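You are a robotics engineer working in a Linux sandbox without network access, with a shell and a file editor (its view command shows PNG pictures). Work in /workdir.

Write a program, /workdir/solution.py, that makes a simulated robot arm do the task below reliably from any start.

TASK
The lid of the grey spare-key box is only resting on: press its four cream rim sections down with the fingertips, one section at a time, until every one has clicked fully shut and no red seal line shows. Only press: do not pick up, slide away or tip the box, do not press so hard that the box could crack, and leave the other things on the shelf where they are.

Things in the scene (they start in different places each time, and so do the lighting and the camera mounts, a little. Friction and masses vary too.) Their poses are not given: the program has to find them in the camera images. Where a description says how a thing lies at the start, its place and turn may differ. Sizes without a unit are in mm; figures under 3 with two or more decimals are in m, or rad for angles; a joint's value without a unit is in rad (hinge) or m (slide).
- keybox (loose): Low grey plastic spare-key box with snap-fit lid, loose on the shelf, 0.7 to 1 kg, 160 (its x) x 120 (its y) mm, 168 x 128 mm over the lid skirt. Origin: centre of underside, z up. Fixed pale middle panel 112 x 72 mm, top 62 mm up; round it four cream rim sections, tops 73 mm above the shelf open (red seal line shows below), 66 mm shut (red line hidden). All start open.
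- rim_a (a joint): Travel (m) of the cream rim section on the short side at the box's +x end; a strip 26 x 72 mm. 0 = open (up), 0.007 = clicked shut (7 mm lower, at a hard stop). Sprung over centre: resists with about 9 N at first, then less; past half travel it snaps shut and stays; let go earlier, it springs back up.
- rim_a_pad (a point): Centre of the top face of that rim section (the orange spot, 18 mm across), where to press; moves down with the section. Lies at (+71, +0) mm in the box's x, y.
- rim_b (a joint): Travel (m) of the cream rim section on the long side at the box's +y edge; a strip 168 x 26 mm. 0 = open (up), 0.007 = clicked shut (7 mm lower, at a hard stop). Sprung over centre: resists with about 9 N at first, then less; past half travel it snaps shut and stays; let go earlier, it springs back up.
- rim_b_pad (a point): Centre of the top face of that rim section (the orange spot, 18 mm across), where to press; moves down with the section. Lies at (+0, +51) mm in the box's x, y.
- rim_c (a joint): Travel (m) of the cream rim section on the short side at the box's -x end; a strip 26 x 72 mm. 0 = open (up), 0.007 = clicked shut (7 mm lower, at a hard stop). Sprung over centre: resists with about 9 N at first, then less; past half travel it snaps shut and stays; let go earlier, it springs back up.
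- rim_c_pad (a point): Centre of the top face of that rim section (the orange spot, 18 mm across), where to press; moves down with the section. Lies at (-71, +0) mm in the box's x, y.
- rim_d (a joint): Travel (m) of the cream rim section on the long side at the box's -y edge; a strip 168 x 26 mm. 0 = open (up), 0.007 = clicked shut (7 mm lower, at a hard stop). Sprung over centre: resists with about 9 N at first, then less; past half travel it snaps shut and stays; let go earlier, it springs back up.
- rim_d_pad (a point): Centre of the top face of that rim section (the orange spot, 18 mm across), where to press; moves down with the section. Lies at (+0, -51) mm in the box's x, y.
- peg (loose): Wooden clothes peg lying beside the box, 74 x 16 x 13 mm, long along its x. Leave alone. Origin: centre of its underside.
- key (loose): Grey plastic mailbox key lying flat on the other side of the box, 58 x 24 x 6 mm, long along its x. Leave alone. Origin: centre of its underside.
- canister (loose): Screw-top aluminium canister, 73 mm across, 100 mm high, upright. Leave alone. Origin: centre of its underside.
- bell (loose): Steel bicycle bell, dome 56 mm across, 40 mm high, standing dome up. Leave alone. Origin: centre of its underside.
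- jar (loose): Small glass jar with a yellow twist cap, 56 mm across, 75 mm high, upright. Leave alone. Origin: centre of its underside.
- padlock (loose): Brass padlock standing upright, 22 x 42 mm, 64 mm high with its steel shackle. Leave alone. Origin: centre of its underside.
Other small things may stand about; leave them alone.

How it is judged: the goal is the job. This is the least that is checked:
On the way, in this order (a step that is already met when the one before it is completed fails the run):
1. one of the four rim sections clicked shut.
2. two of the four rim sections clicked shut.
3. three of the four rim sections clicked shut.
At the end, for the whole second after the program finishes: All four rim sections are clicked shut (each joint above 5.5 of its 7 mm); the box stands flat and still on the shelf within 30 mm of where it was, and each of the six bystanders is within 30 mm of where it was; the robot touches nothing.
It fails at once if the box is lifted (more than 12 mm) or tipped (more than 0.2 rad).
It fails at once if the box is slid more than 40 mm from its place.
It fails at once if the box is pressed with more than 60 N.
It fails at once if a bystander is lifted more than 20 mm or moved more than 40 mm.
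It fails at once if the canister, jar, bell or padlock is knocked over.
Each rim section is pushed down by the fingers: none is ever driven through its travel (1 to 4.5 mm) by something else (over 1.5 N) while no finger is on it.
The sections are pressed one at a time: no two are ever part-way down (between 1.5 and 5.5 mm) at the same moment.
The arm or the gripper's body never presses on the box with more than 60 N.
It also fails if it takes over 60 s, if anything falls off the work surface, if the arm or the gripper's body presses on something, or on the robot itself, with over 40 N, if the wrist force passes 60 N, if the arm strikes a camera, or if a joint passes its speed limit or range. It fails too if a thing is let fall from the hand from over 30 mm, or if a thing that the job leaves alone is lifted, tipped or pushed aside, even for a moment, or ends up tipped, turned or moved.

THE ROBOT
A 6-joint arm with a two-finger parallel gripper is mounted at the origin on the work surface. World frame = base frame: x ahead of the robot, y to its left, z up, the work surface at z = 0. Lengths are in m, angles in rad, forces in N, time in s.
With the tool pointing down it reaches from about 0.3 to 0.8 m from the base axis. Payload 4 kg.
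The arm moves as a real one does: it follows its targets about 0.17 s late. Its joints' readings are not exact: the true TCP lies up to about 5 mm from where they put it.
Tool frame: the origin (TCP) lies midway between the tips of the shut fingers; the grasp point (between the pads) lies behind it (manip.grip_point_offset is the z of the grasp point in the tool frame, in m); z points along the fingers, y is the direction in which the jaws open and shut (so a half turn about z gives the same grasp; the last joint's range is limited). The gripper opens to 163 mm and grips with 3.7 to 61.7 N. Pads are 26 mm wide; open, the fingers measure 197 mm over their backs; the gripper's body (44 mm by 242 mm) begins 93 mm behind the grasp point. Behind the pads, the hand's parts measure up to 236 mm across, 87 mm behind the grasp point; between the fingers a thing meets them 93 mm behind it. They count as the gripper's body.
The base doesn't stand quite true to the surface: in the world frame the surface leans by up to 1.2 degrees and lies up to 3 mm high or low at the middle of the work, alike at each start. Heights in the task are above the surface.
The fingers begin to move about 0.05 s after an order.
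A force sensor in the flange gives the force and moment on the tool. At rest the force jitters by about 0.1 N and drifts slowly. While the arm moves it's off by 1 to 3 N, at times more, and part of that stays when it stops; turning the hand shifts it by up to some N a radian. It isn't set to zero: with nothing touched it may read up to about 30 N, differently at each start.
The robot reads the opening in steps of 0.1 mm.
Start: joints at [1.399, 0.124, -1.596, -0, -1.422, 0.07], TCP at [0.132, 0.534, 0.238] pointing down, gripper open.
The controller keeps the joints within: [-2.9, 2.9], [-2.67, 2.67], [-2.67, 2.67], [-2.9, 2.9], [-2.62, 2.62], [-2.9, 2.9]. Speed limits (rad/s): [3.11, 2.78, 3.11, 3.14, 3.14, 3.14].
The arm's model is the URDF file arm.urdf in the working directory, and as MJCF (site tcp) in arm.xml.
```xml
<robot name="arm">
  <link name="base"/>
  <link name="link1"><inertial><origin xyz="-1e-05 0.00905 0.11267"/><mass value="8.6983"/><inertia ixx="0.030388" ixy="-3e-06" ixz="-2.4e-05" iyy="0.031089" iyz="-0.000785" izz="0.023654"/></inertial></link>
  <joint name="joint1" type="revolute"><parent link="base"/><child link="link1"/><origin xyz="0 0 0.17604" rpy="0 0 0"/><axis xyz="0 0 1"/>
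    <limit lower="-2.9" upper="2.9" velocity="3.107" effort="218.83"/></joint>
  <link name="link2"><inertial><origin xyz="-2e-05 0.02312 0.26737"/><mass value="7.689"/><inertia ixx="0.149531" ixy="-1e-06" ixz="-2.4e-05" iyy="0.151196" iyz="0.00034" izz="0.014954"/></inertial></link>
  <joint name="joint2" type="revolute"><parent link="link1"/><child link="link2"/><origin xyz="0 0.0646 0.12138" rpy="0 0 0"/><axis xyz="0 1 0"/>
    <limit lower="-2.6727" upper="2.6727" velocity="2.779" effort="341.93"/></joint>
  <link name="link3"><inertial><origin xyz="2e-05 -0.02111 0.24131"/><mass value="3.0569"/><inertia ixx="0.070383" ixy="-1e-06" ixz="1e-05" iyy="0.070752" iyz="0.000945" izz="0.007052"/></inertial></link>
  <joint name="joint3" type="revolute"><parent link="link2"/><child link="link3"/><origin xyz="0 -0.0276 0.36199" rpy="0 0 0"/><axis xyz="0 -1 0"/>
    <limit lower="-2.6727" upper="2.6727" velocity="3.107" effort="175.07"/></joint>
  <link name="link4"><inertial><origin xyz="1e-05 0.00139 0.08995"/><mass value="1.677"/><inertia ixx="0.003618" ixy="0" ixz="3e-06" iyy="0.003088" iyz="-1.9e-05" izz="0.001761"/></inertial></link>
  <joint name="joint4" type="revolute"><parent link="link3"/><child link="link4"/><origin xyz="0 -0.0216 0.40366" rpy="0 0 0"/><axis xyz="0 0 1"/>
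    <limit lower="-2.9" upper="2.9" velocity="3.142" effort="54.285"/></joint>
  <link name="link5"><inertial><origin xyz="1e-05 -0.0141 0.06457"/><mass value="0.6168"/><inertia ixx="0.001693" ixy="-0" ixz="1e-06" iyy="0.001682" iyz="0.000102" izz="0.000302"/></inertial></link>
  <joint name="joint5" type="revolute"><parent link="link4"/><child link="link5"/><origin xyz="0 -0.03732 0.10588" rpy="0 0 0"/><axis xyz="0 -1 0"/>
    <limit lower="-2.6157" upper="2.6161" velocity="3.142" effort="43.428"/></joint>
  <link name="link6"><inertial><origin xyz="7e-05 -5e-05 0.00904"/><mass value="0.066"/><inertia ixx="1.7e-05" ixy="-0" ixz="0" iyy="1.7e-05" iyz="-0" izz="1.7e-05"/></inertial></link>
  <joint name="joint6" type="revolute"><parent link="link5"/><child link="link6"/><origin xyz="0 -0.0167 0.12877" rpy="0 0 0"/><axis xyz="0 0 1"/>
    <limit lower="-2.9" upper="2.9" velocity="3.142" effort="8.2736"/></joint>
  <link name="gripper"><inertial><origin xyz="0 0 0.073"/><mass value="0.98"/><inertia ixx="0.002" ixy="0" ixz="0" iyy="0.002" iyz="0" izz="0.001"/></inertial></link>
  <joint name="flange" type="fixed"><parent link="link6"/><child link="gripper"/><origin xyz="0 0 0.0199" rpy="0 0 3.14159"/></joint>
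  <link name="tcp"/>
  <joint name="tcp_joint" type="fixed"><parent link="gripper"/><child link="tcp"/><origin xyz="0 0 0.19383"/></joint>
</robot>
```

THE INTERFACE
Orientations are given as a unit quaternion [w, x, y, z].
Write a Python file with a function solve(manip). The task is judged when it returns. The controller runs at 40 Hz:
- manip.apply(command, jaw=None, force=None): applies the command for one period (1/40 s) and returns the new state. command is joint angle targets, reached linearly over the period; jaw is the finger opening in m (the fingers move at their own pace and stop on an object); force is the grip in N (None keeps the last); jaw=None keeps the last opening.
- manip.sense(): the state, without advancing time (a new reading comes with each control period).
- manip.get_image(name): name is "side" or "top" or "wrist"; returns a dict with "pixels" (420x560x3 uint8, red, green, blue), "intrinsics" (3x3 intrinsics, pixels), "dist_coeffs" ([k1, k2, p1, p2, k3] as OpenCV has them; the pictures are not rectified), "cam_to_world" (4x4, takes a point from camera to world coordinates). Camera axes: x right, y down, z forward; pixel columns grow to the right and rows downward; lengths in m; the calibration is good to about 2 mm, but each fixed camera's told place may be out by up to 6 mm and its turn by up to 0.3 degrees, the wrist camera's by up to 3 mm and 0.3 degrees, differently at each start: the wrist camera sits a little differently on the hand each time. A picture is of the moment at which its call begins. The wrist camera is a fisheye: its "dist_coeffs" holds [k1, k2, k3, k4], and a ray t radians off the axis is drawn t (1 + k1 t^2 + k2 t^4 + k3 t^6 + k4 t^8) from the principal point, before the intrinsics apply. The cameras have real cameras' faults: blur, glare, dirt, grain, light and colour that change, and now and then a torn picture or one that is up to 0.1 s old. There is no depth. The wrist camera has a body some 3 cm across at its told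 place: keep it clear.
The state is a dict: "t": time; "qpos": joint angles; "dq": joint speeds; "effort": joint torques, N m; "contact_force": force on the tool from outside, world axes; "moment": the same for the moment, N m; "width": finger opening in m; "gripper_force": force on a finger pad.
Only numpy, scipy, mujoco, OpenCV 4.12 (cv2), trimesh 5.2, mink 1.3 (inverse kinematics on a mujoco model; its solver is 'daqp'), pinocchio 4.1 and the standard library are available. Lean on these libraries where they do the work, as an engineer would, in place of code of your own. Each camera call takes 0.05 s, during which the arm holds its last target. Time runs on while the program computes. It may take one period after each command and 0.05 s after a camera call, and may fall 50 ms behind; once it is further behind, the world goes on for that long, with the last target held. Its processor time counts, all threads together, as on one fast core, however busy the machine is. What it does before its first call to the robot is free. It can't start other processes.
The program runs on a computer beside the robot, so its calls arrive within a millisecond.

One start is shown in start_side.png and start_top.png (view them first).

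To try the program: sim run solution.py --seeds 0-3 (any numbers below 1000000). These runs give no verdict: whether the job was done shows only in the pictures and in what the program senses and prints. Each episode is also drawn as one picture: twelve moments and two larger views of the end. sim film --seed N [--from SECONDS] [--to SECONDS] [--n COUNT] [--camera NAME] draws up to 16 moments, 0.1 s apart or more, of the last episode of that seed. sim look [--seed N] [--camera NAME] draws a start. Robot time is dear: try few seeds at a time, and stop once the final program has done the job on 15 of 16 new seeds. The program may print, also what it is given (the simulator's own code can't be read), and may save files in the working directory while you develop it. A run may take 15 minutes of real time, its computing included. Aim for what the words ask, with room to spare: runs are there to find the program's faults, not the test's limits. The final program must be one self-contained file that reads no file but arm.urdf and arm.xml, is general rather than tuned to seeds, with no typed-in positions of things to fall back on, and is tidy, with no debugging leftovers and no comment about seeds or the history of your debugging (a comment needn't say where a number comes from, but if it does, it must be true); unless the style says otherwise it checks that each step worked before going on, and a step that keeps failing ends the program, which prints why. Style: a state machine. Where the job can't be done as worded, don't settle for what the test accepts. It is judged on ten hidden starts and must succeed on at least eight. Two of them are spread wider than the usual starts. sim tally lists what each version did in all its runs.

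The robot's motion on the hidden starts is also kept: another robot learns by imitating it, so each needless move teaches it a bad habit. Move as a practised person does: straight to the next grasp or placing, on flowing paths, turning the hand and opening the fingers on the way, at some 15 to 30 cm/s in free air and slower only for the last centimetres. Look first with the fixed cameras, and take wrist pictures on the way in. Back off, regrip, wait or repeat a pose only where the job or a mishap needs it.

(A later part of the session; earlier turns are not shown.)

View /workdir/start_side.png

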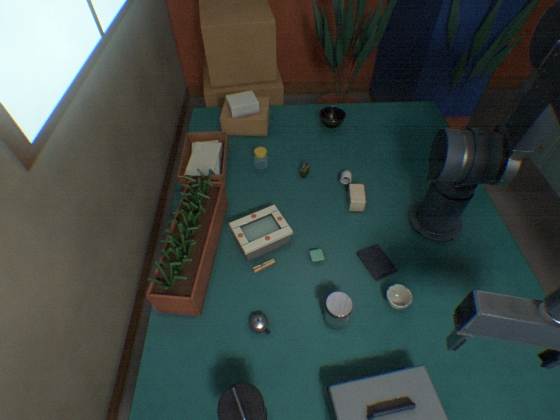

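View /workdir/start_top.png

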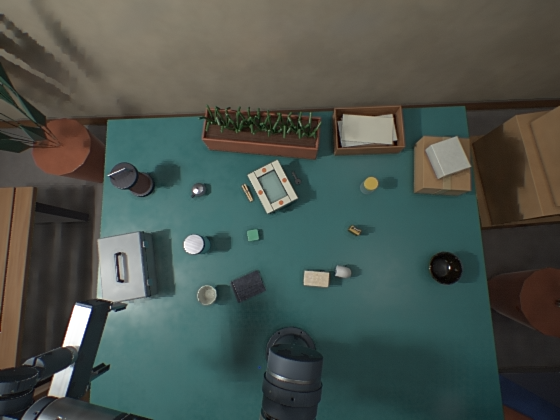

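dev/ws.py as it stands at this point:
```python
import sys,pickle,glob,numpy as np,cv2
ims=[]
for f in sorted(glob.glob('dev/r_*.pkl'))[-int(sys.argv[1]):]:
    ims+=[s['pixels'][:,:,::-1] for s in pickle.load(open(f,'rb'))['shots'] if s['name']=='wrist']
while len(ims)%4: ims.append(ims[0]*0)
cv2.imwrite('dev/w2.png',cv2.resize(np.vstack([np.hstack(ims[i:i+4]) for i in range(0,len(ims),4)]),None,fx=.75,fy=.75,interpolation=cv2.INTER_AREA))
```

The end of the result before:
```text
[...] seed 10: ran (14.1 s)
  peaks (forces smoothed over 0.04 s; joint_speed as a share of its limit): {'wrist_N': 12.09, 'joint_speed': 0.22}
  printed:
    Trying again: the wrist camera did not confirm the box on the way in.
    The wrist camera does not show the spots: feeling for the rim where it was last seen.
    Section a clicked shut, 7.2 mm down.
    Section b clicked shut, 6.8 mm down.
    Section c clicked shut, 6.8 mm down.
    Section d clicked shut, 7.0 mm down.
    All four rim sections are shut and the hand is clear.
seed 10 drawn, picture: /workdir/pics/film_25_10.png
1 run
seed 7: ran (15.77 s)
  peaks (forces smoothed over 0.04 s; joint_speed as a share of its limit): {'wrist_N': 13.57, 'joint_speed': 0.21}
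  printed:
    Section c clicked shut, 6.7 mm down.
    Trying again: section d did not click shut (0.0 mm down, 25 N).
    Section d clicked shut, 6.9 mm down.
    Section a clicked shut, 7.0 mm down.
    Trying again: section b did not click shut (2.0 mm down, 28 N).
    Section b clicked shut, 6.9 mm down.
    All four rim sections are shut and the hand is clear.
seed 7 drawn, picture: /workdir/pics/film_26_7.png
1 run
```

```bash
cd /workdir; python3 - <<'E'
import sys,pickle,glob; sys.path.insert(0,'.')
import numpy as np, solution as S
A=S.Arm()
for f in sorted(glob.glob('dev/r_*.pkl'))[-4:]:
    L=pickle.load(open(f,'rb'))['log']; E=[];H=[];F=[]
    for l in L:
        A._read(l); E.append(np.linalg.norm((S.pad_points(l['box'])-A.tip)[:,:2],axis=1).min()*1e3); H.append((A.tip[2]-l['box'][2])*1e3); F.append(l['contact_force'][2])
    E,H,F=map(np.array,(E,H,F)); F-=np.median(F[-5:])
    print('max offset in contact %.1f; min height over open rim when >10 mm off pad %.1f; >15 mm off %.1f'%(E[(F>3)&(H<3)].max(),H[E>10].min(),H[E>15].min()))
E
sed -n 1,70p solution.py
```

```text
max offset in contact 1.4; min height over open rim when >10 mm off pad 11.5; >15 mm off 14.4
max offset in contact 1.8; min height over open rim when >10 mm off pad 12.1; >15 mm off 15.4
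max offset in contact 1.1; min height over open rim when >10 mm off pad 13.8; >15 mm off 17.7
max offset in contact 1.3; min height over open rim when >10 mm off pad 12.9; >15 mm off 15.5
"""Press the four rim sections of the spare-key box shut, one at a time.

The fixed cameras find the box and the wrist camera refines its pose on the way
in. The shut fingertips then go round the lid. A section counts as shut when the
force sensor has felt it resist, click, and meet its hard stop a full travel down.

    FIND -> APPROACH -> PRESS -> (HOP -> PRESS) x 3 -> WITHDRAW -> DONE
    A failed APPROACH or PRESS leads to REALIGN -> PRESS; repeated failure to ABORT.
"""
from collections import deque
from dataclasses import dataclass
from enum import Enum, auto

import cv2
import mink
import mujoco
import numpy as np
from scipy.optimize import least_squares

cv2.setNumThreads(1)

DT = 1 / 40
UP = np.array([0.0, 0.0, 1.0])

# The box (m). Its pose is [x, y, z, yaw], with z the top of the open rim.
LID = np.array([0.168, 0.128])
PANEL = np.array([0.112, 0.072])
PADS = np.array([[0.071, 0, 0], [0, 0.051, 0], [-0.071, 0, 0], [0, -0.051, 0]])
SPOT_RADIUS = 0.009
RIM_WIDTH = 0.026
OPEN_HEIGHT = 0.073
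TRAVEL = 0.007

# Vision.
SEARCH_CORNER = np.array([0.15, -0.55, OPEN_HEIGHT])
SEARCH_SIZE = (190, 275)    # cells along x and y: the area in front of the robot
COARSE_CELL = 0.004
FINE_CELL = 0.001
MIN_LID_SCORE = 1.0         # sum of two correlations, so at most 2
FIXED_AGREEMENT = 0.025     # the two fixed cameras are averaged if they agree this closely
MIN_SPOT_SCORE = 0.8
SPOT_SEARCH = 0.035         # how far a spot may lie from where it is expected
MAX_FIT_ERROR = 0.0015
WRIST_AGREEMENT = 0.003     # two wrist pictures must place every pad this closely
LOOK_RANGE = (0.015, 0.16)  # path left to go while wrist pictures are taken
LOOK_PERIODS = 6            # control periods between wrist pictures
REST_LOOKS = 5              # wrist pictures tried from rest after a mishap

# Motion (m, m/s, m/s^2).
FREE_SPEED = 0.28
ACCELERATION = 0.7
APPROACH_BRAKING = 0.3      # gentle, to leave time for the wrist pictures
PRESS_SPEED = 0.02
SEAT_SPEED = 0.008
UNSEEN_GAP = 0.022          # height kept above the rim until the wrist camera has seen it
SEEN_GAP = 0.008            # the press starts this far above a rim placed by camera
FELT_GAP = 0.005            # ... or this far above one whose neighbour has been touched
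APPROACH_ARCH = 0.14
HOP_ARCH = 0.03
LIFT_OFF = 0.008            # straight rise before any sideways move
CLEAR_HEIGHT = 0.08

# Pressing (N, m).
GRIP_FORCE = 30.0
MAX_SHUT_WIDTH = 0.005
TOUCH_FORCE = 3.0
CLICK_DROP = 3.0            # fall in force as the section goes over centre
SEAT_FORCE = 7.0            # shows the hard stop; past the click the spring no longer pushes back
MAX_FORCE = 18.0
SEAT_RANGE = 0.001          # the target slows to SEAT_SPEED this far above the hard stop
```

```bash
cd /workdir; sim run solution.py --seeds 100-107 | grep -v drawn | sed 's/peaks (.*limit)://'
```

```text
seed 100: ran (11.95 s)
   {'wrist_N': 11.18, 'joint_speed': 0.25}
  printed:
    Section a clicked shut, 6.9 mm down.
    Section b clicked shut, 6.9 mm down.
    Section c clicked shut, 7.0 mm down.
    Section d clicked shut, 7.1 mm down.
    All four rim sections are shut and the hand is clear.
seed 101: ran (11.87 s)
   {'wrist_N': 15.23, 'joint_speed': 0.22}
  printed:
    Section a clicked shut, 7.2 mm down.
    Section b clicked shut, 6.8 mm down.
    Section c clicked shut, 7.0 mm down.
    Section d clicked shut, 6.7 mm down.
    All four rim sections are shut and the hand is clear.
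seed 102: ran (11.17 s)
   {'wrist_N': 13.54, 'joint_speed': 0.19}
  printed:
    Section a clicked shut, 7.2 mm down.
    Section b clicked shut, 7.0 mm down.
    Section c clicked shut, 6.9 mm down.
    Section d clicked shut, 7.1 mm down.
    All four rim sections are shut and the hand is clear.
seed 103: ran (11.75 s)
   {'wrist_N': 13.16, 'joint_speed': 0.22}
  printed:
    Section a clicked shut, 7.1 mm down.
    Section b clicked shut, 7.0 mm down.
    Section c clicked shut, 7.0 mm down.
    Section d clicked shut, 7.1 mm down.
    All four rim sections are shut and the hand is clear.
seed 104: ran (11.42 s)
   {'wrist_N': 13.86, 'joint_speed': 0.22}
  printed:
    Section a clicked shut, 7.1 mm down.
    Section b clicked shut, 6.8 mm down.
    Section c clicked shut, 6.9 mm down.
    Section d clicked shut, 7.0 mm down.
    All four rim sections are shut and the hand is clear.
seed 105: ran (11.35 s)
   {'wrist_N': 17.94, 'joint_speed': 0.22}
  printed:
    Section b clicked shut, 6.9 mm down.
    Section c clicked shut, 7.1 mm down.
    Section d clicked shut, 7.1 mm down.
    Section a clicked shut, 6.9 mm down.
    All four rim sections are shut and the hand is clear.
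seed 106: ran (12.15 s)
   {'wrist_N': 12.98, 'joint_speed': 0.23}
  printed:
    Section b clicked shut, 7.0 mm down.
    Section c clicked shut, 6.8 mm down.
    Section d clicked shut, 7.2 mm down.
    Section a clicked shut, 7.0 mm down.
    All four rim sections are shut and the hand is clear.
seed 107: ran (11.6 s)
   {'wrist_N': 15.33, 'joint_speed': 0.23}
  printed:
    Section a clicked shut, 7.0 mm down.
    Section b clicked shut, 7.0 mm down.
    Section c clicked shut, 6.9 mm down.
    Section d clicked shut, 6.9 mm down.
    All four rim sections are shut and the hand is clear.
8 run
```

```bash
cd /workdir; sim run solution.py --seeds 108-115 | grep -v drawn | sed 's/peaks (.*limit)://'; sim tally; ls pics; sim film --seed 105 --from 3 --to 11 --n 16 --camera wrist
```

```text
seed 108: ran (11.82 s)
   {'wrist_N': 13.81, 'joint_speed': 0.25}
  printed:
    Section a clicked shut, 7.0 mm down.
    Section b clicked shut, 6.9 mm down.
    Section c clicked shut, 7.2 mm down.
    Section d clicked shut, 7.0 mm down.
    All four rim sections are shut and the hand is clear.
seed 109: ran (11.6 s)
   {'wrist_N': 14.02, 'joint_speed': 0.23}
  printed:
    Section a clicked shut, 7.0 mm down.
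    Section b clicked shut, 6.9 mm down.
    Section c clicked shut, 6.8 mm down.
    Section d clicked shut, 6.9 mm down.
    All four rim sections are shut and the hand is clear.
seed 110: ran (11.47 s)
   {'wrist_N': 15.63, 'joint_speed': 0.2}
  printed:
    Section b clicked shut, 7.0 mm down.
    Section c clicked shut, 6.9 mm down.
    Section d clicked shut, 7.0 mm down.
    Section a clicked shut, 7.0 mm down.
    All four rim sections are shut and the hand is clear.
seed 111: ran (11.7 s)
   {'wrist_N': 14.82, 'joint_speed': 0.21}
  printed:
    Section a clicked shut, 7.1 mm down.
    Section b clicked shut, 7.0 mm down.
    Section c clicked shut, 6.7 mm down.
    Section d clicked shut, 6.9 mm down.
    All four rim sections are shut and the hand is clear.
seed 112: ran (11.52 s)
   {'wrist_N': 12.72, 'joint_speed': 0.25}
  printed:
    Section b clicked shut, 6.9 mm down.
    Section c clicked shut, 7.0 mm down.
    Section d clicked shut, 7.0 mm down.
    Section a clicked shut, 7.2 mm down.
    All four rim sections are shut and the hand is clear.
seed 113: ran (11.85 s)
   {'wrist_N': 14.23, 'joint_speed': 0.22}
  printed:
    Section b clicked shut, 6.9 mm down.
    Section c clicked shut, 7.2 mm down.
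    Section d clicked shut, 7.0 mm down.
    Section a clicked shut, 6.8 mm down.
    All four rim sections are shut and the hand is clear.
seed 114: ran (12.07 s)
   {'wrist_N': 12.97, 'joint_speed': 0.23}
  printed:
    Section b clicked shut, 6.8 mm down.
    Section c clicked shut, 7.1 mm down.
    Section d clicked shut, 6.9 mm down.
    Section a clicked shut, 6.9 mm down.
    All four rim sections are shut and the hand is clear.
seed 115: ran (11.52 s)
   {'wrist_N': 15.8, 'joint_speed': 0.2}
  printed:
    Section a clicked shut, 6.9 mm down.
    Section b clicked shut, 7.0 mm down.
    Section c clicked shut, 7.1 mm down.
    Section d clicked shut, 7.0 mm down.
    All four rim sections are shut and the hand is clear.
8 run
version 1, dev/grab.py: 2 runs, on seeds 0-1; peak wrist force 0 N, highest fall 0 mm, largest shift of a thing to be left alone 0 mm
version 2, dev/grab.py: 14 runs, on seeds 2-15; peak wrist force 0 N, highest fall 0 mm, largest shift of a thing to be left alone 0 mm
version 3, dev/explore.py: 1 runs, on seeds 6; peak wrist force 23 N, highest fall 0 mm, largest shift of a thing to be left alone 0 mm
version 4, dev/logged.py: 3 runs, on seeds 0-2; peak wrist force 29 N, highest fall 0 mm, largest shift of a thing to be left alone 0 mm
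version 5, dev/logged.py: 4 runs, on seeds 6,9,11-12; peak wrist force 16 N, highest fall 0 mm, largest shift of a thing to be left alone 0 mm
version 6, dev/f1.py: 1 runs, on seeds 10; peak wrist force 12 N, highest fall 0 mm, largest shift of a thing to be left alone 0 mm
version 7, dev/f2.py: 1 runs, on seeds 7; peak wrist force 14 N, highest fall 0 mm, largest shift of a thing to be left alone 0 mm
version 8, solution.py as it stands: 16 runs, on seeds 100-115; peak wrist force 18 N, highest fall 0 mm, largest shift of a thing to be left alone 0 mm
film_17_6.png
film_20_0.png
film_20_1.png
film_20_2.png
film_24_11.png
film_24_12.png
film_24_6.png
film_24_9.png
film_25_10.png
film_26_7.png
film_34_100.png
film_34_101.png
film_34_102.png
film_34_103.png
film_34_104.png
film_34_105.png
film_34_106.png
film_34_107.png
film_42_108.png
film_42_109.png
film_42_110.png
film_42_111.png
film_42_112.png
film_42_113.png
film_42_114.png
film_42_115.png
look_1.png
picture: /workdir/pics/part_0_105.png
```

View /workdir/pics/part_0_105.png

```bash
cd /workdir; python3 - <<'E'
import cv2,numpy as np,glob
fs=sorted(glob.glob('pics/film_*_1[01][0-9].png'),key=lambda f:f[-7:])
ims=[cv2.resize(cv2.imread(f)[675:,:600],None,fx=.75,fy=.75,interpolation=cv2.INTER_AREA) for f in fs]
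cv2.imwrite('dev/w2.png',np.vstack([np.hstack(ims[i:i+4]) for i in range(0,16,4)]))
E
sed -n '70,$p' solution.py
```

View /workdir/dev/w2.png

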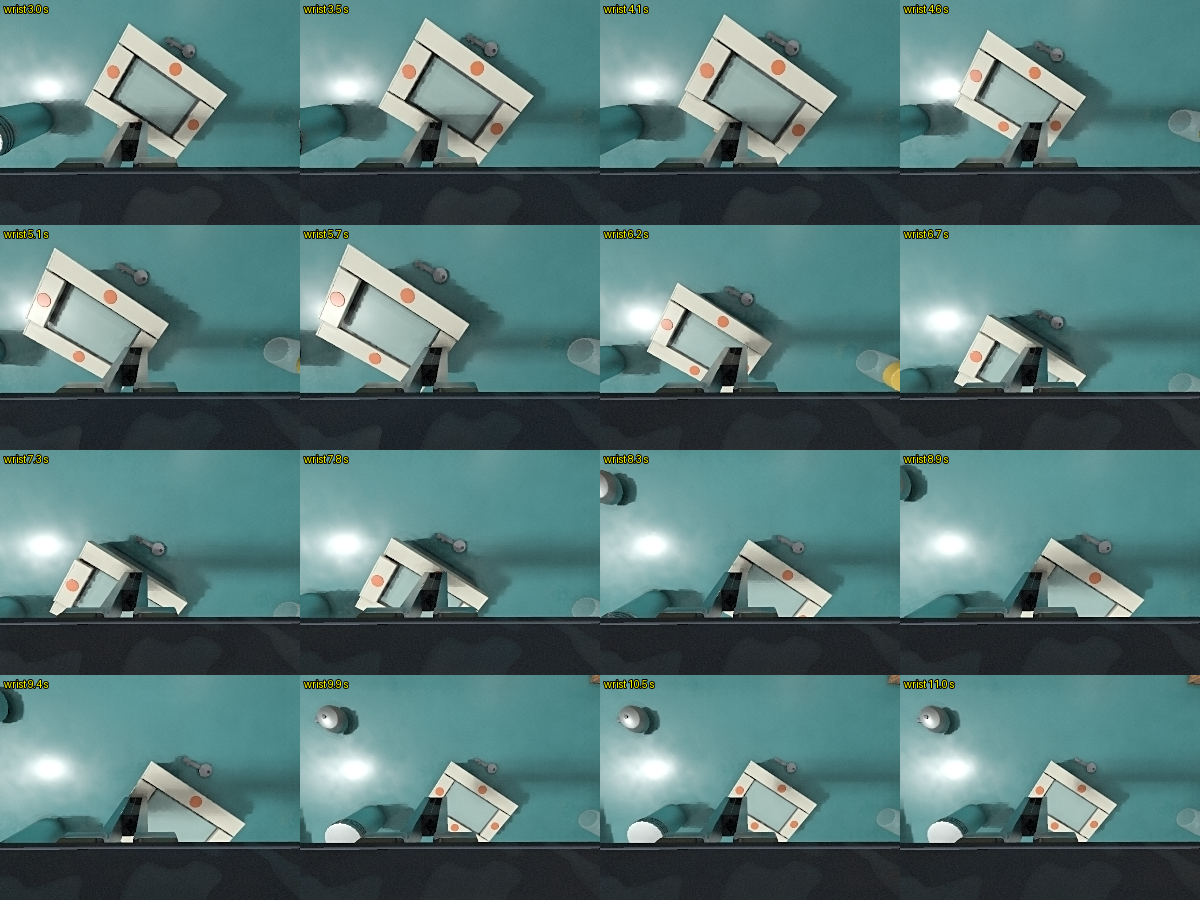

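```text
SEAT_RANGE = 0.001          # the target slows to SEAT_SPEED this far above the hard stop
MAX_LEAD = 0.0045           # target's lead over the fingertips in contact: caps the force
MIN_TRAVEL = 0.0055
MAX_MISS = 0.008            # how far below its expected height a section is felt for
PRESS_TIMEOUT = 4.0
MAX_TRIES = 3


# ---------------------------------------------------------------- geometry

def rot_z(angle):
    c, s = np.cos(angle), np.sin(angle)
    return np.array([[c, -s, 0], [s, c, 0], [0, 0, 1]])


def pad_points(box):
    """World positions of the four pads of a box with its rim open."""
    return box[:3] + PADS @ rot_z(box[3]).T


def ease(u):
    u = np.clip(u, 0, 1)
    return u * u * (3 - 2 * u)


def bezier(p0, p1, p2, p3):
    u = np.linspace(0, 1, 200)[:, None]
    return (1 - u) ** 3 * p0 + 3 * u * (1 - u) ** 2 * p1 + 3 * u * u * (1 - u) * p2 + u ** 3 * p3


def arch(start, goal):
    """A curve that leaves start straight up and comes straight down on goal."""
    lifted = start + LIFT_OFF * UP
    rise = np.linspace(start, lifted, 16, endpoint=False)
    return np.vstack([rise, bezier(lifted, lifted + HOP_ARCH * UP, goal + HOP_ARCH * UP, goal)])


def time_curve(curve, end_speed=0.0, braking=ACCELERATION):
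    """One point per control period along a curve, within the speed and acceleration limits."""
    steps = np.diff(curve, axis=0)
    lengths = np.linalg.norm(steps, axis=1) + 1e-12
    s = np.r_[0, np.cumsum(lengths)]
    bend = np.linalg.norm(np.diff(steps / lengths[:, None], axis=0), axis=1) / lengths[1:]
    limit = np.r_[0, np.minimum(FREE_SPEED ** 2, ACCELERATION / (bend + 1e-9)), end_speed ** 2]
    ahead = s - s[:, None]
    speed = np.sqrt((limit + 2 * np.maximum(braking * ahead, -ACCELERATION * ahead)).min(axis=1))
    t = np.r_[0, np.cumsum(2 * lengths / (speed[:-1] + speed[1:]))]
    ticks = np.linspace(0, t[-1], int(np.ceil(t[-1] / DT)) + 1)[1:]
    return np.column_stack([np.interp(ticks, t, axis) for axis in curve.T])


# ---------------------------------------------------------------- vision

def plan_view(shot, corner, size, cell, fisheye=False):
    """Resample a picture on the level plane through corner; columns run along x, rows along y."""
    pose = shot["cam_to_world"]
    to_cam = pose[:3, :3].T
    cell_to_ray = np.column_stack([to_cam[:, :2] * cell, to_cam @ (corner - pose[:3, 3])])
    lens = shot["intrinsics"], np.asarray(shot["dist_coeffs"], float)
    if fisheye:
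        cols, rows = np.meshgrid(np.arange(size[0]), np.arange(size[1]))
        rays = np.dstack([cols, rows, np.ones_like(cols)]) @ cell_to_ray.T
        maps = cv2.fisheye.distortPoints(rays[..., :2] / rays[..., 2:], *lens).astype(np.float32), None
    else:
        maps = cv2.initUndistortRectifyMap(*lens, np.linalg.inv(cell_to_ray), np.eye(3), size, cv2.CV_32FC1)
    return cv2.remap(shot["pixels"], *maps, cv2.INTER_LINEAR).astype(np.float32)


def orangeness(view):
    red, blue = view[..., 0], view[..., 2]
    return (red - blue) / (red + blue + 20)


def draw(shape, half_cells, cell):
    """Antialiased square template of the region where shape(x, y) holds."""
    n, fine = 2 * half_cells + 1, 4
    axis = (np.arange(n * fine) - (n * fine - 1) / 2) * cell / fine
    mask = shape(*np.meshgrid(axis, axis)).astype(np.float32)
    return cv2.resize(mask, (n, n), interpolation=cv2.INTER_AREA)


class LidFinder:
    """Finds the lid in the cameras' pictures by its bright rim and its orange spots."""

    LID_HALF = 28
    SPOT_HALF = 12

    def __init__(self):
        self.lids = [self._lid_templates(yaw) for yaw in np.arange(36) * np.pi / 36]
        self.spot = draw(lambda x, y: np.hypot(x, y) < SPOT_RADIUS, self.SPOT_HALF, FINE_CELL)
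        self.spot_mask = draw(lambda x, y: np.hypot(x, y) < RIM_WIDTH / 2, self.SPOT_HALF, FINE_CELL).round()

    def _lid_templates(self, yaw):
        def rim(x, y, inset=0.0):
            reach = np.abs(np.dstack([x, y]) @ rot_z(yaw)[:2, :2])
            return (reach < LID / 2 - inset).all(axis=2) & (reach > PANEL / 2 + inset).any(axis=2)

        def spots(x, y):
            return np.any([np.hypot(x - p[0], y - p[1]) < SPOT_RADIUS for p in PADS @ rot_z(yaw).T], axis=0)

        core = draw(lambda x, y: rim(x, y, COARSE_CELL), self.LID_HALF, COARSE_CELL) > 0.5
        return yaw, draw(rim, self.LID_HALF, COARSE_CELL), core, draw(spots, self.LID_HALF, COARSE_CELL)[core]

    def search(self, shot):
        """Score and pose of the best match in a fixed camera's picture."""
        view = plan_view(shot, SEARCH_CORNER, SEARCH_SIZE, COARSE_CELL)
        red, orange = view[..., 0].copy(), orangeness(view)
        matches = []
        for yaw, rim, core, spots in self.lids:
            _, rim_score, _, (col, row) = cv2.minMaxLoc(cv2.matchTemplate(red, rim, cv2.TM_CCOEFF_NORMED))
            patch = orange[row:row + len(rim), col:col + len(rim)][core]
            spot_score = np.corrcoef(patch, spots)[0, 1] if patch.std() > 0 else 0.0
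            centre = SEARCH_CORNER + COARSE_CELL * np.array([col + self.LID_HALF, row + self.LID_HALF, 0])
            matches.append((rim_score + spot_score, np.r_[centre, yaw]))
        return max(matches, key=lambda match: match[0])

    def _find_spot(self, shot, expected):
        """Where the spot nearest expected appears on the level plane through it, or None."""
        half = round(SPOT_SEARCH / FINE_CELL) + self.SPOT_HALF
        corner = expected - FINE_CELL * np.array([half, half, 0])
        orange = orangeness(plan_view(shot, corner, (2 * half + 1,) * 2, FINE_CELL, fisheye=True))
        scores = cv2.matchTemplate(cv2.GaussianBlur(orange, (0, 0), 0.8), self.spot,
                                   cv2.TM_CCOEFF_NORMED, mask=self.spot_mask)
        scores = np.where(np.abs(scores) <= 1, scores, 0)
        _, best, _, (col, row) = cv2.minMaxLoc(scores[1:-1, 1:-1])
        if best < MIN_SPOT_SCORE:
            return None
        peak = scores[row:row + 3, col:col + 3]
        if peak.max() > best:
            return None
        shift = [(a - c) / (2 * (a - 2 * b + c) - 1e-9) for a, b, c in (peak[1], peak[:, 1])]
        return corner + FINE_CELL * np.r_[np.add([col, row], shift) + 1 + self.SPOT_HALF, 0]

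    def refine(self, shot, box, shut):
        """The box's pose fitted to the spots in a wrist picture, or None if they do not fit."""
        drop = np.outer(shut, TRAVEL * UP)
        spots = [self._find_spot(shot, pad) for pad in pad_points(box) - drop]
        seen = [i for i, spot in enumerate(spots) if spot is not None]
        if len(seen) < 3:
            return None
        eye = shot["cam_to_world"][:3, 3]
        rays = np.array([spots[i] for i in seen]) - eye

        def errors(pose):
            pads = (pad_points(pose) - drop)[seen] - eye
            return (rays * pads[:, 2:] / rays[:, 2:] - pads)[:, :2].ravel()

        fit = least_squares(errors, box, method="lm")
        return fit.x if np.abs(fit.fun).max() < MAX_FIT_ERROR else None


# ---------------------------------------------------------------- arm

class Arm:
    """Moves the TCP with the tool pointing down and the fingers shut."""

    def __init__(self):
        self.model = mujoco.MjModel.from_xml_path("arm.xml")
        self.commanded = mink.Configuration(self.model)
        self.measured = mink.Configuration(self.model)
        self.task = mink.FrameTask("tcp", "site", position_cost=1.0, orientation_cost=1.0)
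        self.limits = [mink.ConfigurationLimit(self.model)]
        self.forces = deque(maxlen=8)

    def connect(self, manip):
        self.manip = manip
        self._read(manip.sense())
        self.commanded.update(self.state["qpos"])
        pose = self.commanded.get_transform_frame_to_world("tcp", "site")
        self.target = pose.translation().copy()
        self.yaw = pose.rotation().compute_yaw_radians()

    def _read(self, state):
        self.state = state
        self.measured.update(state["qpos"])
        self.tip = self.measured.get_transform_frame_to_world("tcp", "site").translation().copy()
        self.forces.append(state["contact_force"][2])

    def step(self, target):
        """Command the TCP to target for one control period."""
        self.target = np.array(target)
        down = mink.SO3.from_matrix(rot_z(self.yaw) @ np.diag([1.0, -1.0, -1.0]))
        self.task.set_target(mink.SE3.from_rotation_and_translation(down, self.target))
        for _ in range(2):
            velocity = mink.solve_ik(self.commanded, [self.task], DT, "daqp", 1e-6, limits=self.limits)
            self.commanded.integrate_inplace(velocity, DT)
        self._read(self.manip.apply(self.commanded.q, jaw=0.0, force=GRIP_FORCE))

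    def follow(self, curve, end_speed=0.0):
        for point in time_curve(curve, end_speed):
            self.step(point)

    def settle(self):
        """Wait for the arm to catch up with its target; False if it does not."""
        for _ in range(40):
            if np.linalg.norm(self.tip - self.target) < 0.002:
                return True
            self.step(self.target)
        return False

    def rise(self, height):
        """Go straight up to the given height, if below it, and come to rest."""
        if height > self.target[2] + 0.001:
            self.follow(np.linspace(self.target, np.r_[self.target[:2], height], 100))
        return self.settle()


# ---------------------------------------------------------------- task

class State(Enum):
    FIND = auto()
    APPROACH = auto()
    PRESS = auto()
    HOP = auto()
    REALIGN = auto()
    WITHDRAW = auto()
    ABORT = auto()
    DONE = auto()


@dataclass
class Section:
    """What has been felt of one rim section."""
    name: str
    top: float = None       # fingertip height at first touch
    peak: float = 0.0       # greatest force of its spring
    clicked: bool = False
    shut: bool = False

    def feel(self, height, force):
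        """Take in one reading of fingertip height and upward force."""
        if self.top is None:
            if force > TOUCH_FORCE:
                self.top, self.peak = height, force
            return
        depth = self.top - height
        if depth < TRAVEL / 5:
            self.peak = max(self.peak, force)
            if force < TOUCH_FORCE / 2 and not self.clicked:
                self.top = None     # too brief to have been the spring
        elif depth < MIN_TRAVEL:
            self.clicked |= force < self.peak - CLICK_DROP
        else:
            self.shut = self.clicked and force > SEAT_FORCE


class LidCloser:
    """The state machine: each state's method does its step and returns the next state."""

    def __init__(self, manip):
        self.finder = LidFinder()
        self.arm = Arm()
        self.arm.connect(manip)
        self.manip = manip
        self.box = None
        self.sections = [Section(name) for name in "abcd"]
        self.pending = []   # indices of the sections still to press, in order
        self.failures = 0   # since the last step forward
        self.reason = ""

    def run(self):
        steps = {State.FIND: self.find, State.APPROACH: self.approach, State.PRESS: self.press,
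                 State.HOP: self.hop, State.REALIGN: self.realign, State.WITHDRAW: self.withdraw,
                 State.ABORT: self.abort}
        state = State.FIND
        while state is not State.DONE:
            state = steps[state]()

    def pad(self):
        """Top of the next section to press."""
        return pad_points(self.box)[self.pending[0]]

    def retry(self, state, reason):
        self.failures += 1
        self.reason = reason
        if self.failures >= MAX_TRIES:
            return State.ABORT
        print(f"Trying again: {reason}.")
        return state

    def look(self, fixes):
        """Add a wrist picture's pose to fixes, and adopt it if an earlier one agrees.

        Agreement between two pictures weeds out torn and stale ones.
        """
        shut = [section.shut for section in self.sections]
        fix = self.finder.refine(self.manip.get_image("wrist"), self.box, shut)
        if fix is None:
            return False
        for earlier in reversed(fixes):
            if np.linalg.norm(pad_points(fix) - pad_points(earlier), axis=1).max() < WRIST_AGREEMENT:
                self.box = (fix + earlier) / 2
                return True
        fixes.append(fix)
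        return False

    def find(self):
        """Locate the box with the fixed cameras; plan to go round it from the nearest pad."""
        matches = [self.finder.search(self.manip.get_image(name)) for name in ("top", "side")]
        (score, box), (other_score, other) = sorted(matches, key=lambda match: -match[0])
        if score < MIN_LID_SCORE:
            return self.retry(State.FIND, f"the fixed cameras do not show the box (match {score:.2f})")
        if other_score > MIN_LID_SCORE and np.linalg.norm(other[:2] - box[:2]) < FIXED_AGREEMENT:
            box[:2] = (box[:2] + other[:2]) / 2
        self.box, self.failures = box, 0
        first = np.linalg.norm(pad_points(box) - self.arm.tip, axis=1).argmin()
        self.pending = [(first + i) % 4 for i in range(4)]
        return State.APPROACH

    def approach(self):
        """Sweep over to the first pad, shutting the fingers and aiming by wrist camera on the way."""
        arm = self.arm
        goal = self.pad() + UNSEEN_GAP * UP
        above = goal + APPROACH_ARCH * UP
        curve = bezier(arm.target, (arm.target + above) / 2, above, goal)
        path = time_curve(curve, PRESS_SPEED, APPROACH_BRAKING)
        covered = np.r_[0, np.cumsum(np.linalg.norm(np.diff(path, axis=0), axis=1))]
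        left = covered[-1] - covered
        # The hand ends square to the reach, which keeps its wide body along the back of the shelf.
        turn = np.arctan2(self.box[1], self.box[0]) - arm.yaw
        yaws = arm.yaw + turn * np.minimum(covered / (covered[-1] - LOOK_RANGE[0]), 1)

        fixes, aimed, next_look = [], False, 0
        for k in range(len(path)):
            arm.yaw = yaws[k]
            arm.step(path[k])
            if not aimed and k >= next_look and LOOK_RANGE[0] < left[k] < LOOK_RANGE[1]:
                aimed, next_look = self.look(fixes), k + LOOK_PERIODS
                if aimed:
                    blend = ease(1 - left[k:] / left[k])
                    path[k:] += np.outer(blend, self.pad() + SEEN_GAP * UP - goal)
        if not aimed:
            return self.retry(State.REALIGN, "the wrist camera did not confirm the box on the way in")
        return State.PRESS

    def press(self):
        """Push the next section down until it has clicked and meets its stop."""
        arm, section = self.arm, self.sections[self.pending[0]]
        if arm.state["width"] > MAX_SHUT_WIDTH:
            return self.retry(State.REALIGN, "the fingers are not shut")
        lowest = self.pad()[2] - TRAVEL - MAX_MISS
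        unloaded = np.median(arm.forces)
        for _ in range(round(PRESS_TIMEOUT / DT)):
            height, force = arm.tip[2], arm.forces[-1] - unloaded
            section.feel(height, force)
            if section.shut:
                print(f"Section {section.name} clicked shut, {1000 * (section.top - height):.1f} mm down.")
                self.box[2] = height + TRAVEL
                self.pending.pop(0)
                self.failures = 0
                return State.HOP if self.pending else State.WITHDRAW
            if force > MAX_FORCE or height < lowest:
                break
            speed = PRESS_SPEED
            if section.top is not None and arm.target[2] < section.top - TRAVEL + SEAT_RANGE:
                speed = SEAT_SPEED
            if force > TOUCH_FORCE and height - arm.target[2] > MAX_LEAD:
                speed = 0.0
            arm.step(arm.target - speed * DT * UP)

        if section.top is None:
            return self.retry(State.REALIGN, f"section {section.name} was not felt where it was seen")
        return self.retry(State.REALIGN, f"section {section.name} did not click shut "
                                         f"({1000 * (section.top - height):.1f} mm down, {force:.0f} N)")

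    def hop(self):
        """Arch over to the next pad."""
        self.arm.follow(arch(self.arm.target, self.pad() + FELT_GAP * UP), PRESS_SPEED)
        return State.PRESS

    def realign(self):
        """After a mishap: rise, find the box again from rest, and come down on the pad."""
        arm = self.arm
        if not arm.rise(self.box[2] + CLEAR_HEIGHT):
            return self.retry(State.REALIGN, "the arm does not follow its target")
        fixes = []
        aimed = any(self.look(fixes) for _ in range(REST_LOOKS))
        if not aimed:
            print("The wrist camera does not show the spots: feeling for the rim where it was last seen.")
        goal = self.pad() + (SEEN_GAP if aimed else UNSEEN_GAP) * UP
        above = np.r_[goal[:2], arm.target[2]]
        arm.follow(bezier(arm.target, (arm.target + goal) / 2, (above + goal) / 2, goal), PRESS_SPEED)
        return State.PRESS

    def withdraw(self):
        """Lift the fingers clear of the shut lid."""
        if self.arm.rise(self.box[2] + CLEAR_HEIGHT):
            print("All four rim sections are shut and the hand is clear.")
        else:
            print("All four rim sections are shut, but the hand did not rise clear.")
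        return State.DONE

    def abort(self):
        if self.box is not None:
            self.arm.rise(self.box[2] + CLEAR_HEIGHT)
        print(f"Giving up with {sum(s.shut for s in self.sections)} of 4 sections shut: {self.reason}.")
        return State.DONE


def solve(manip):
    LidCloser(manip).run()
```

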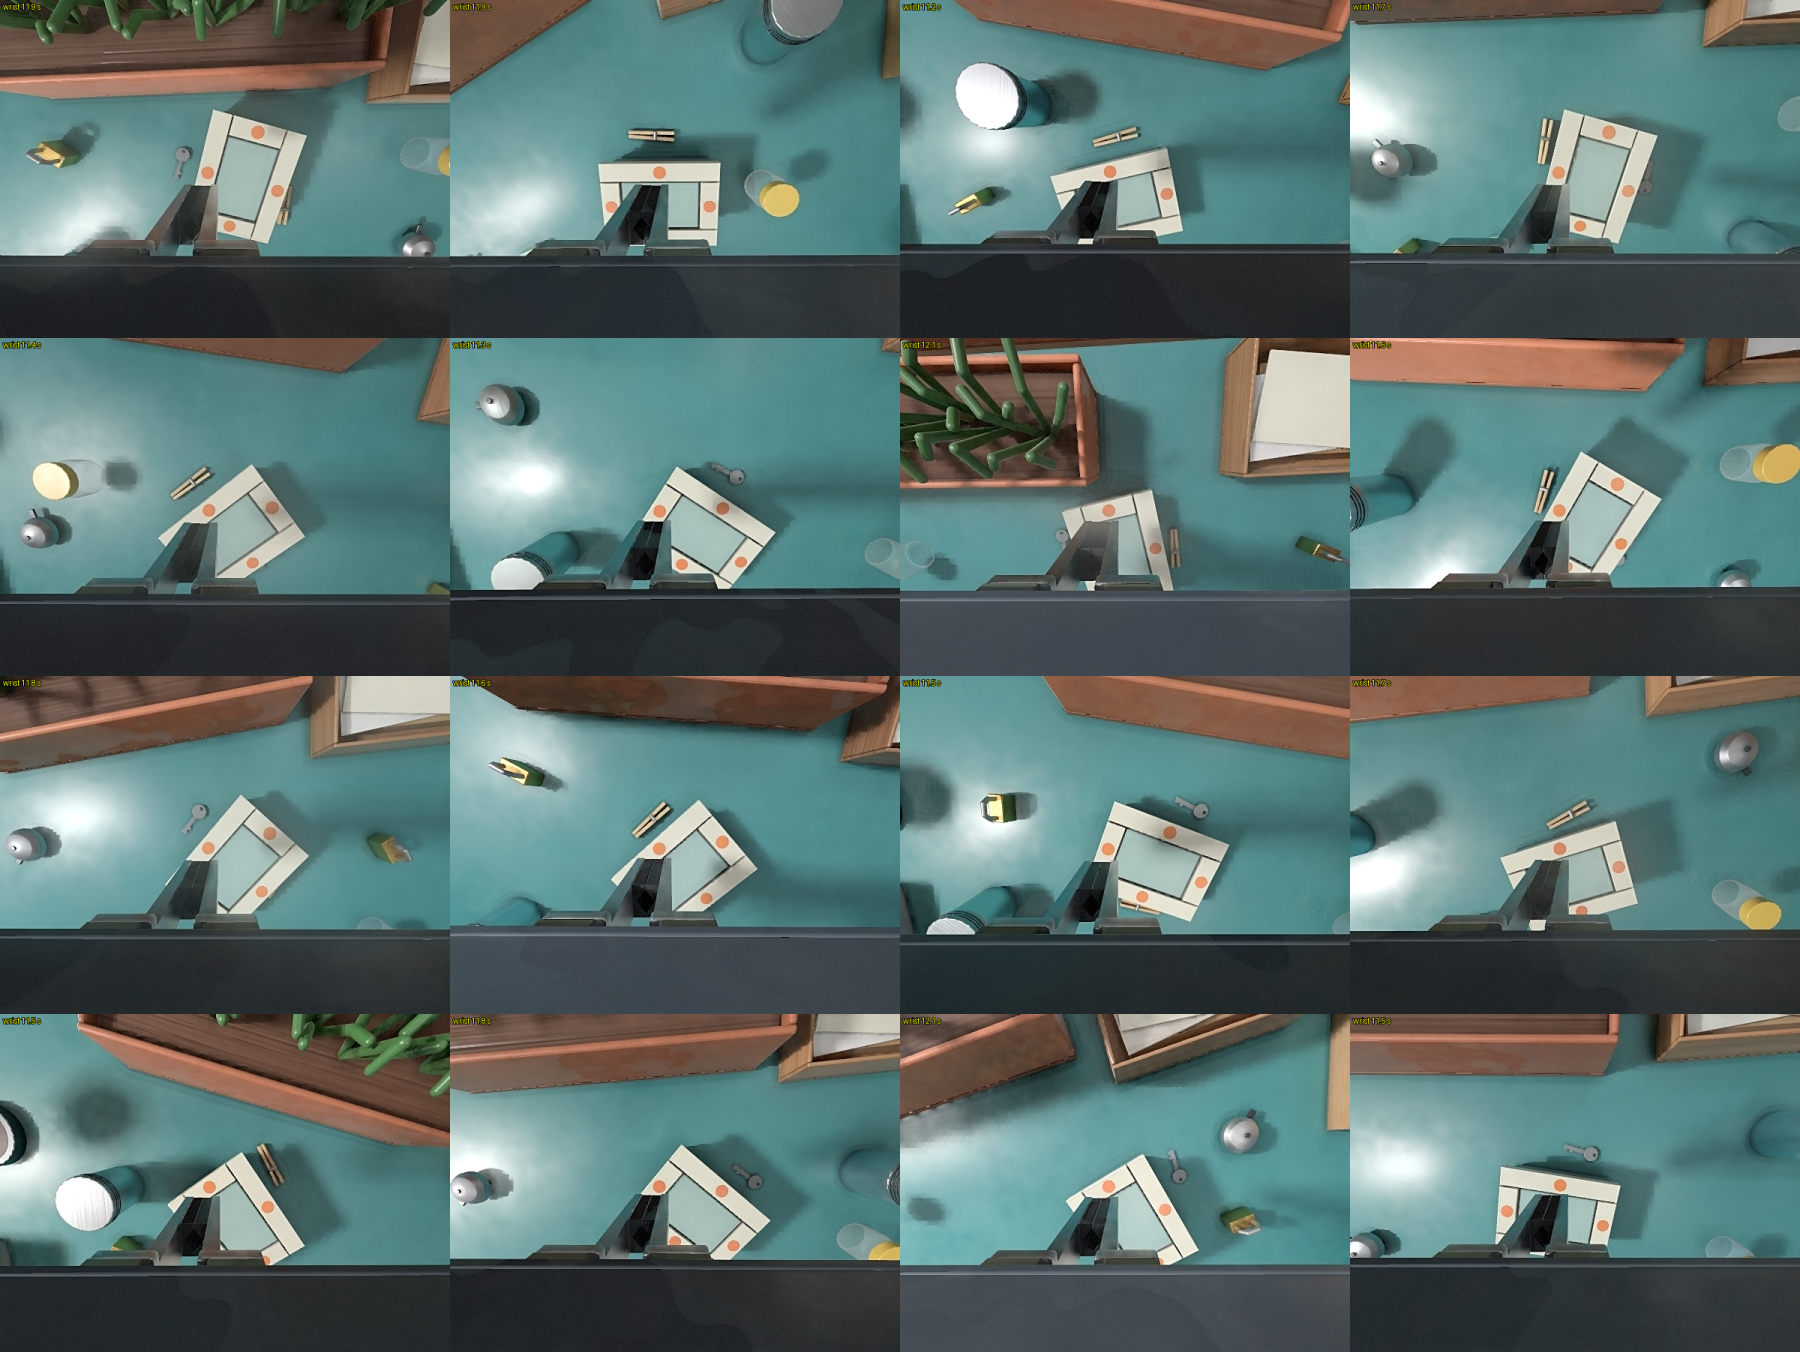

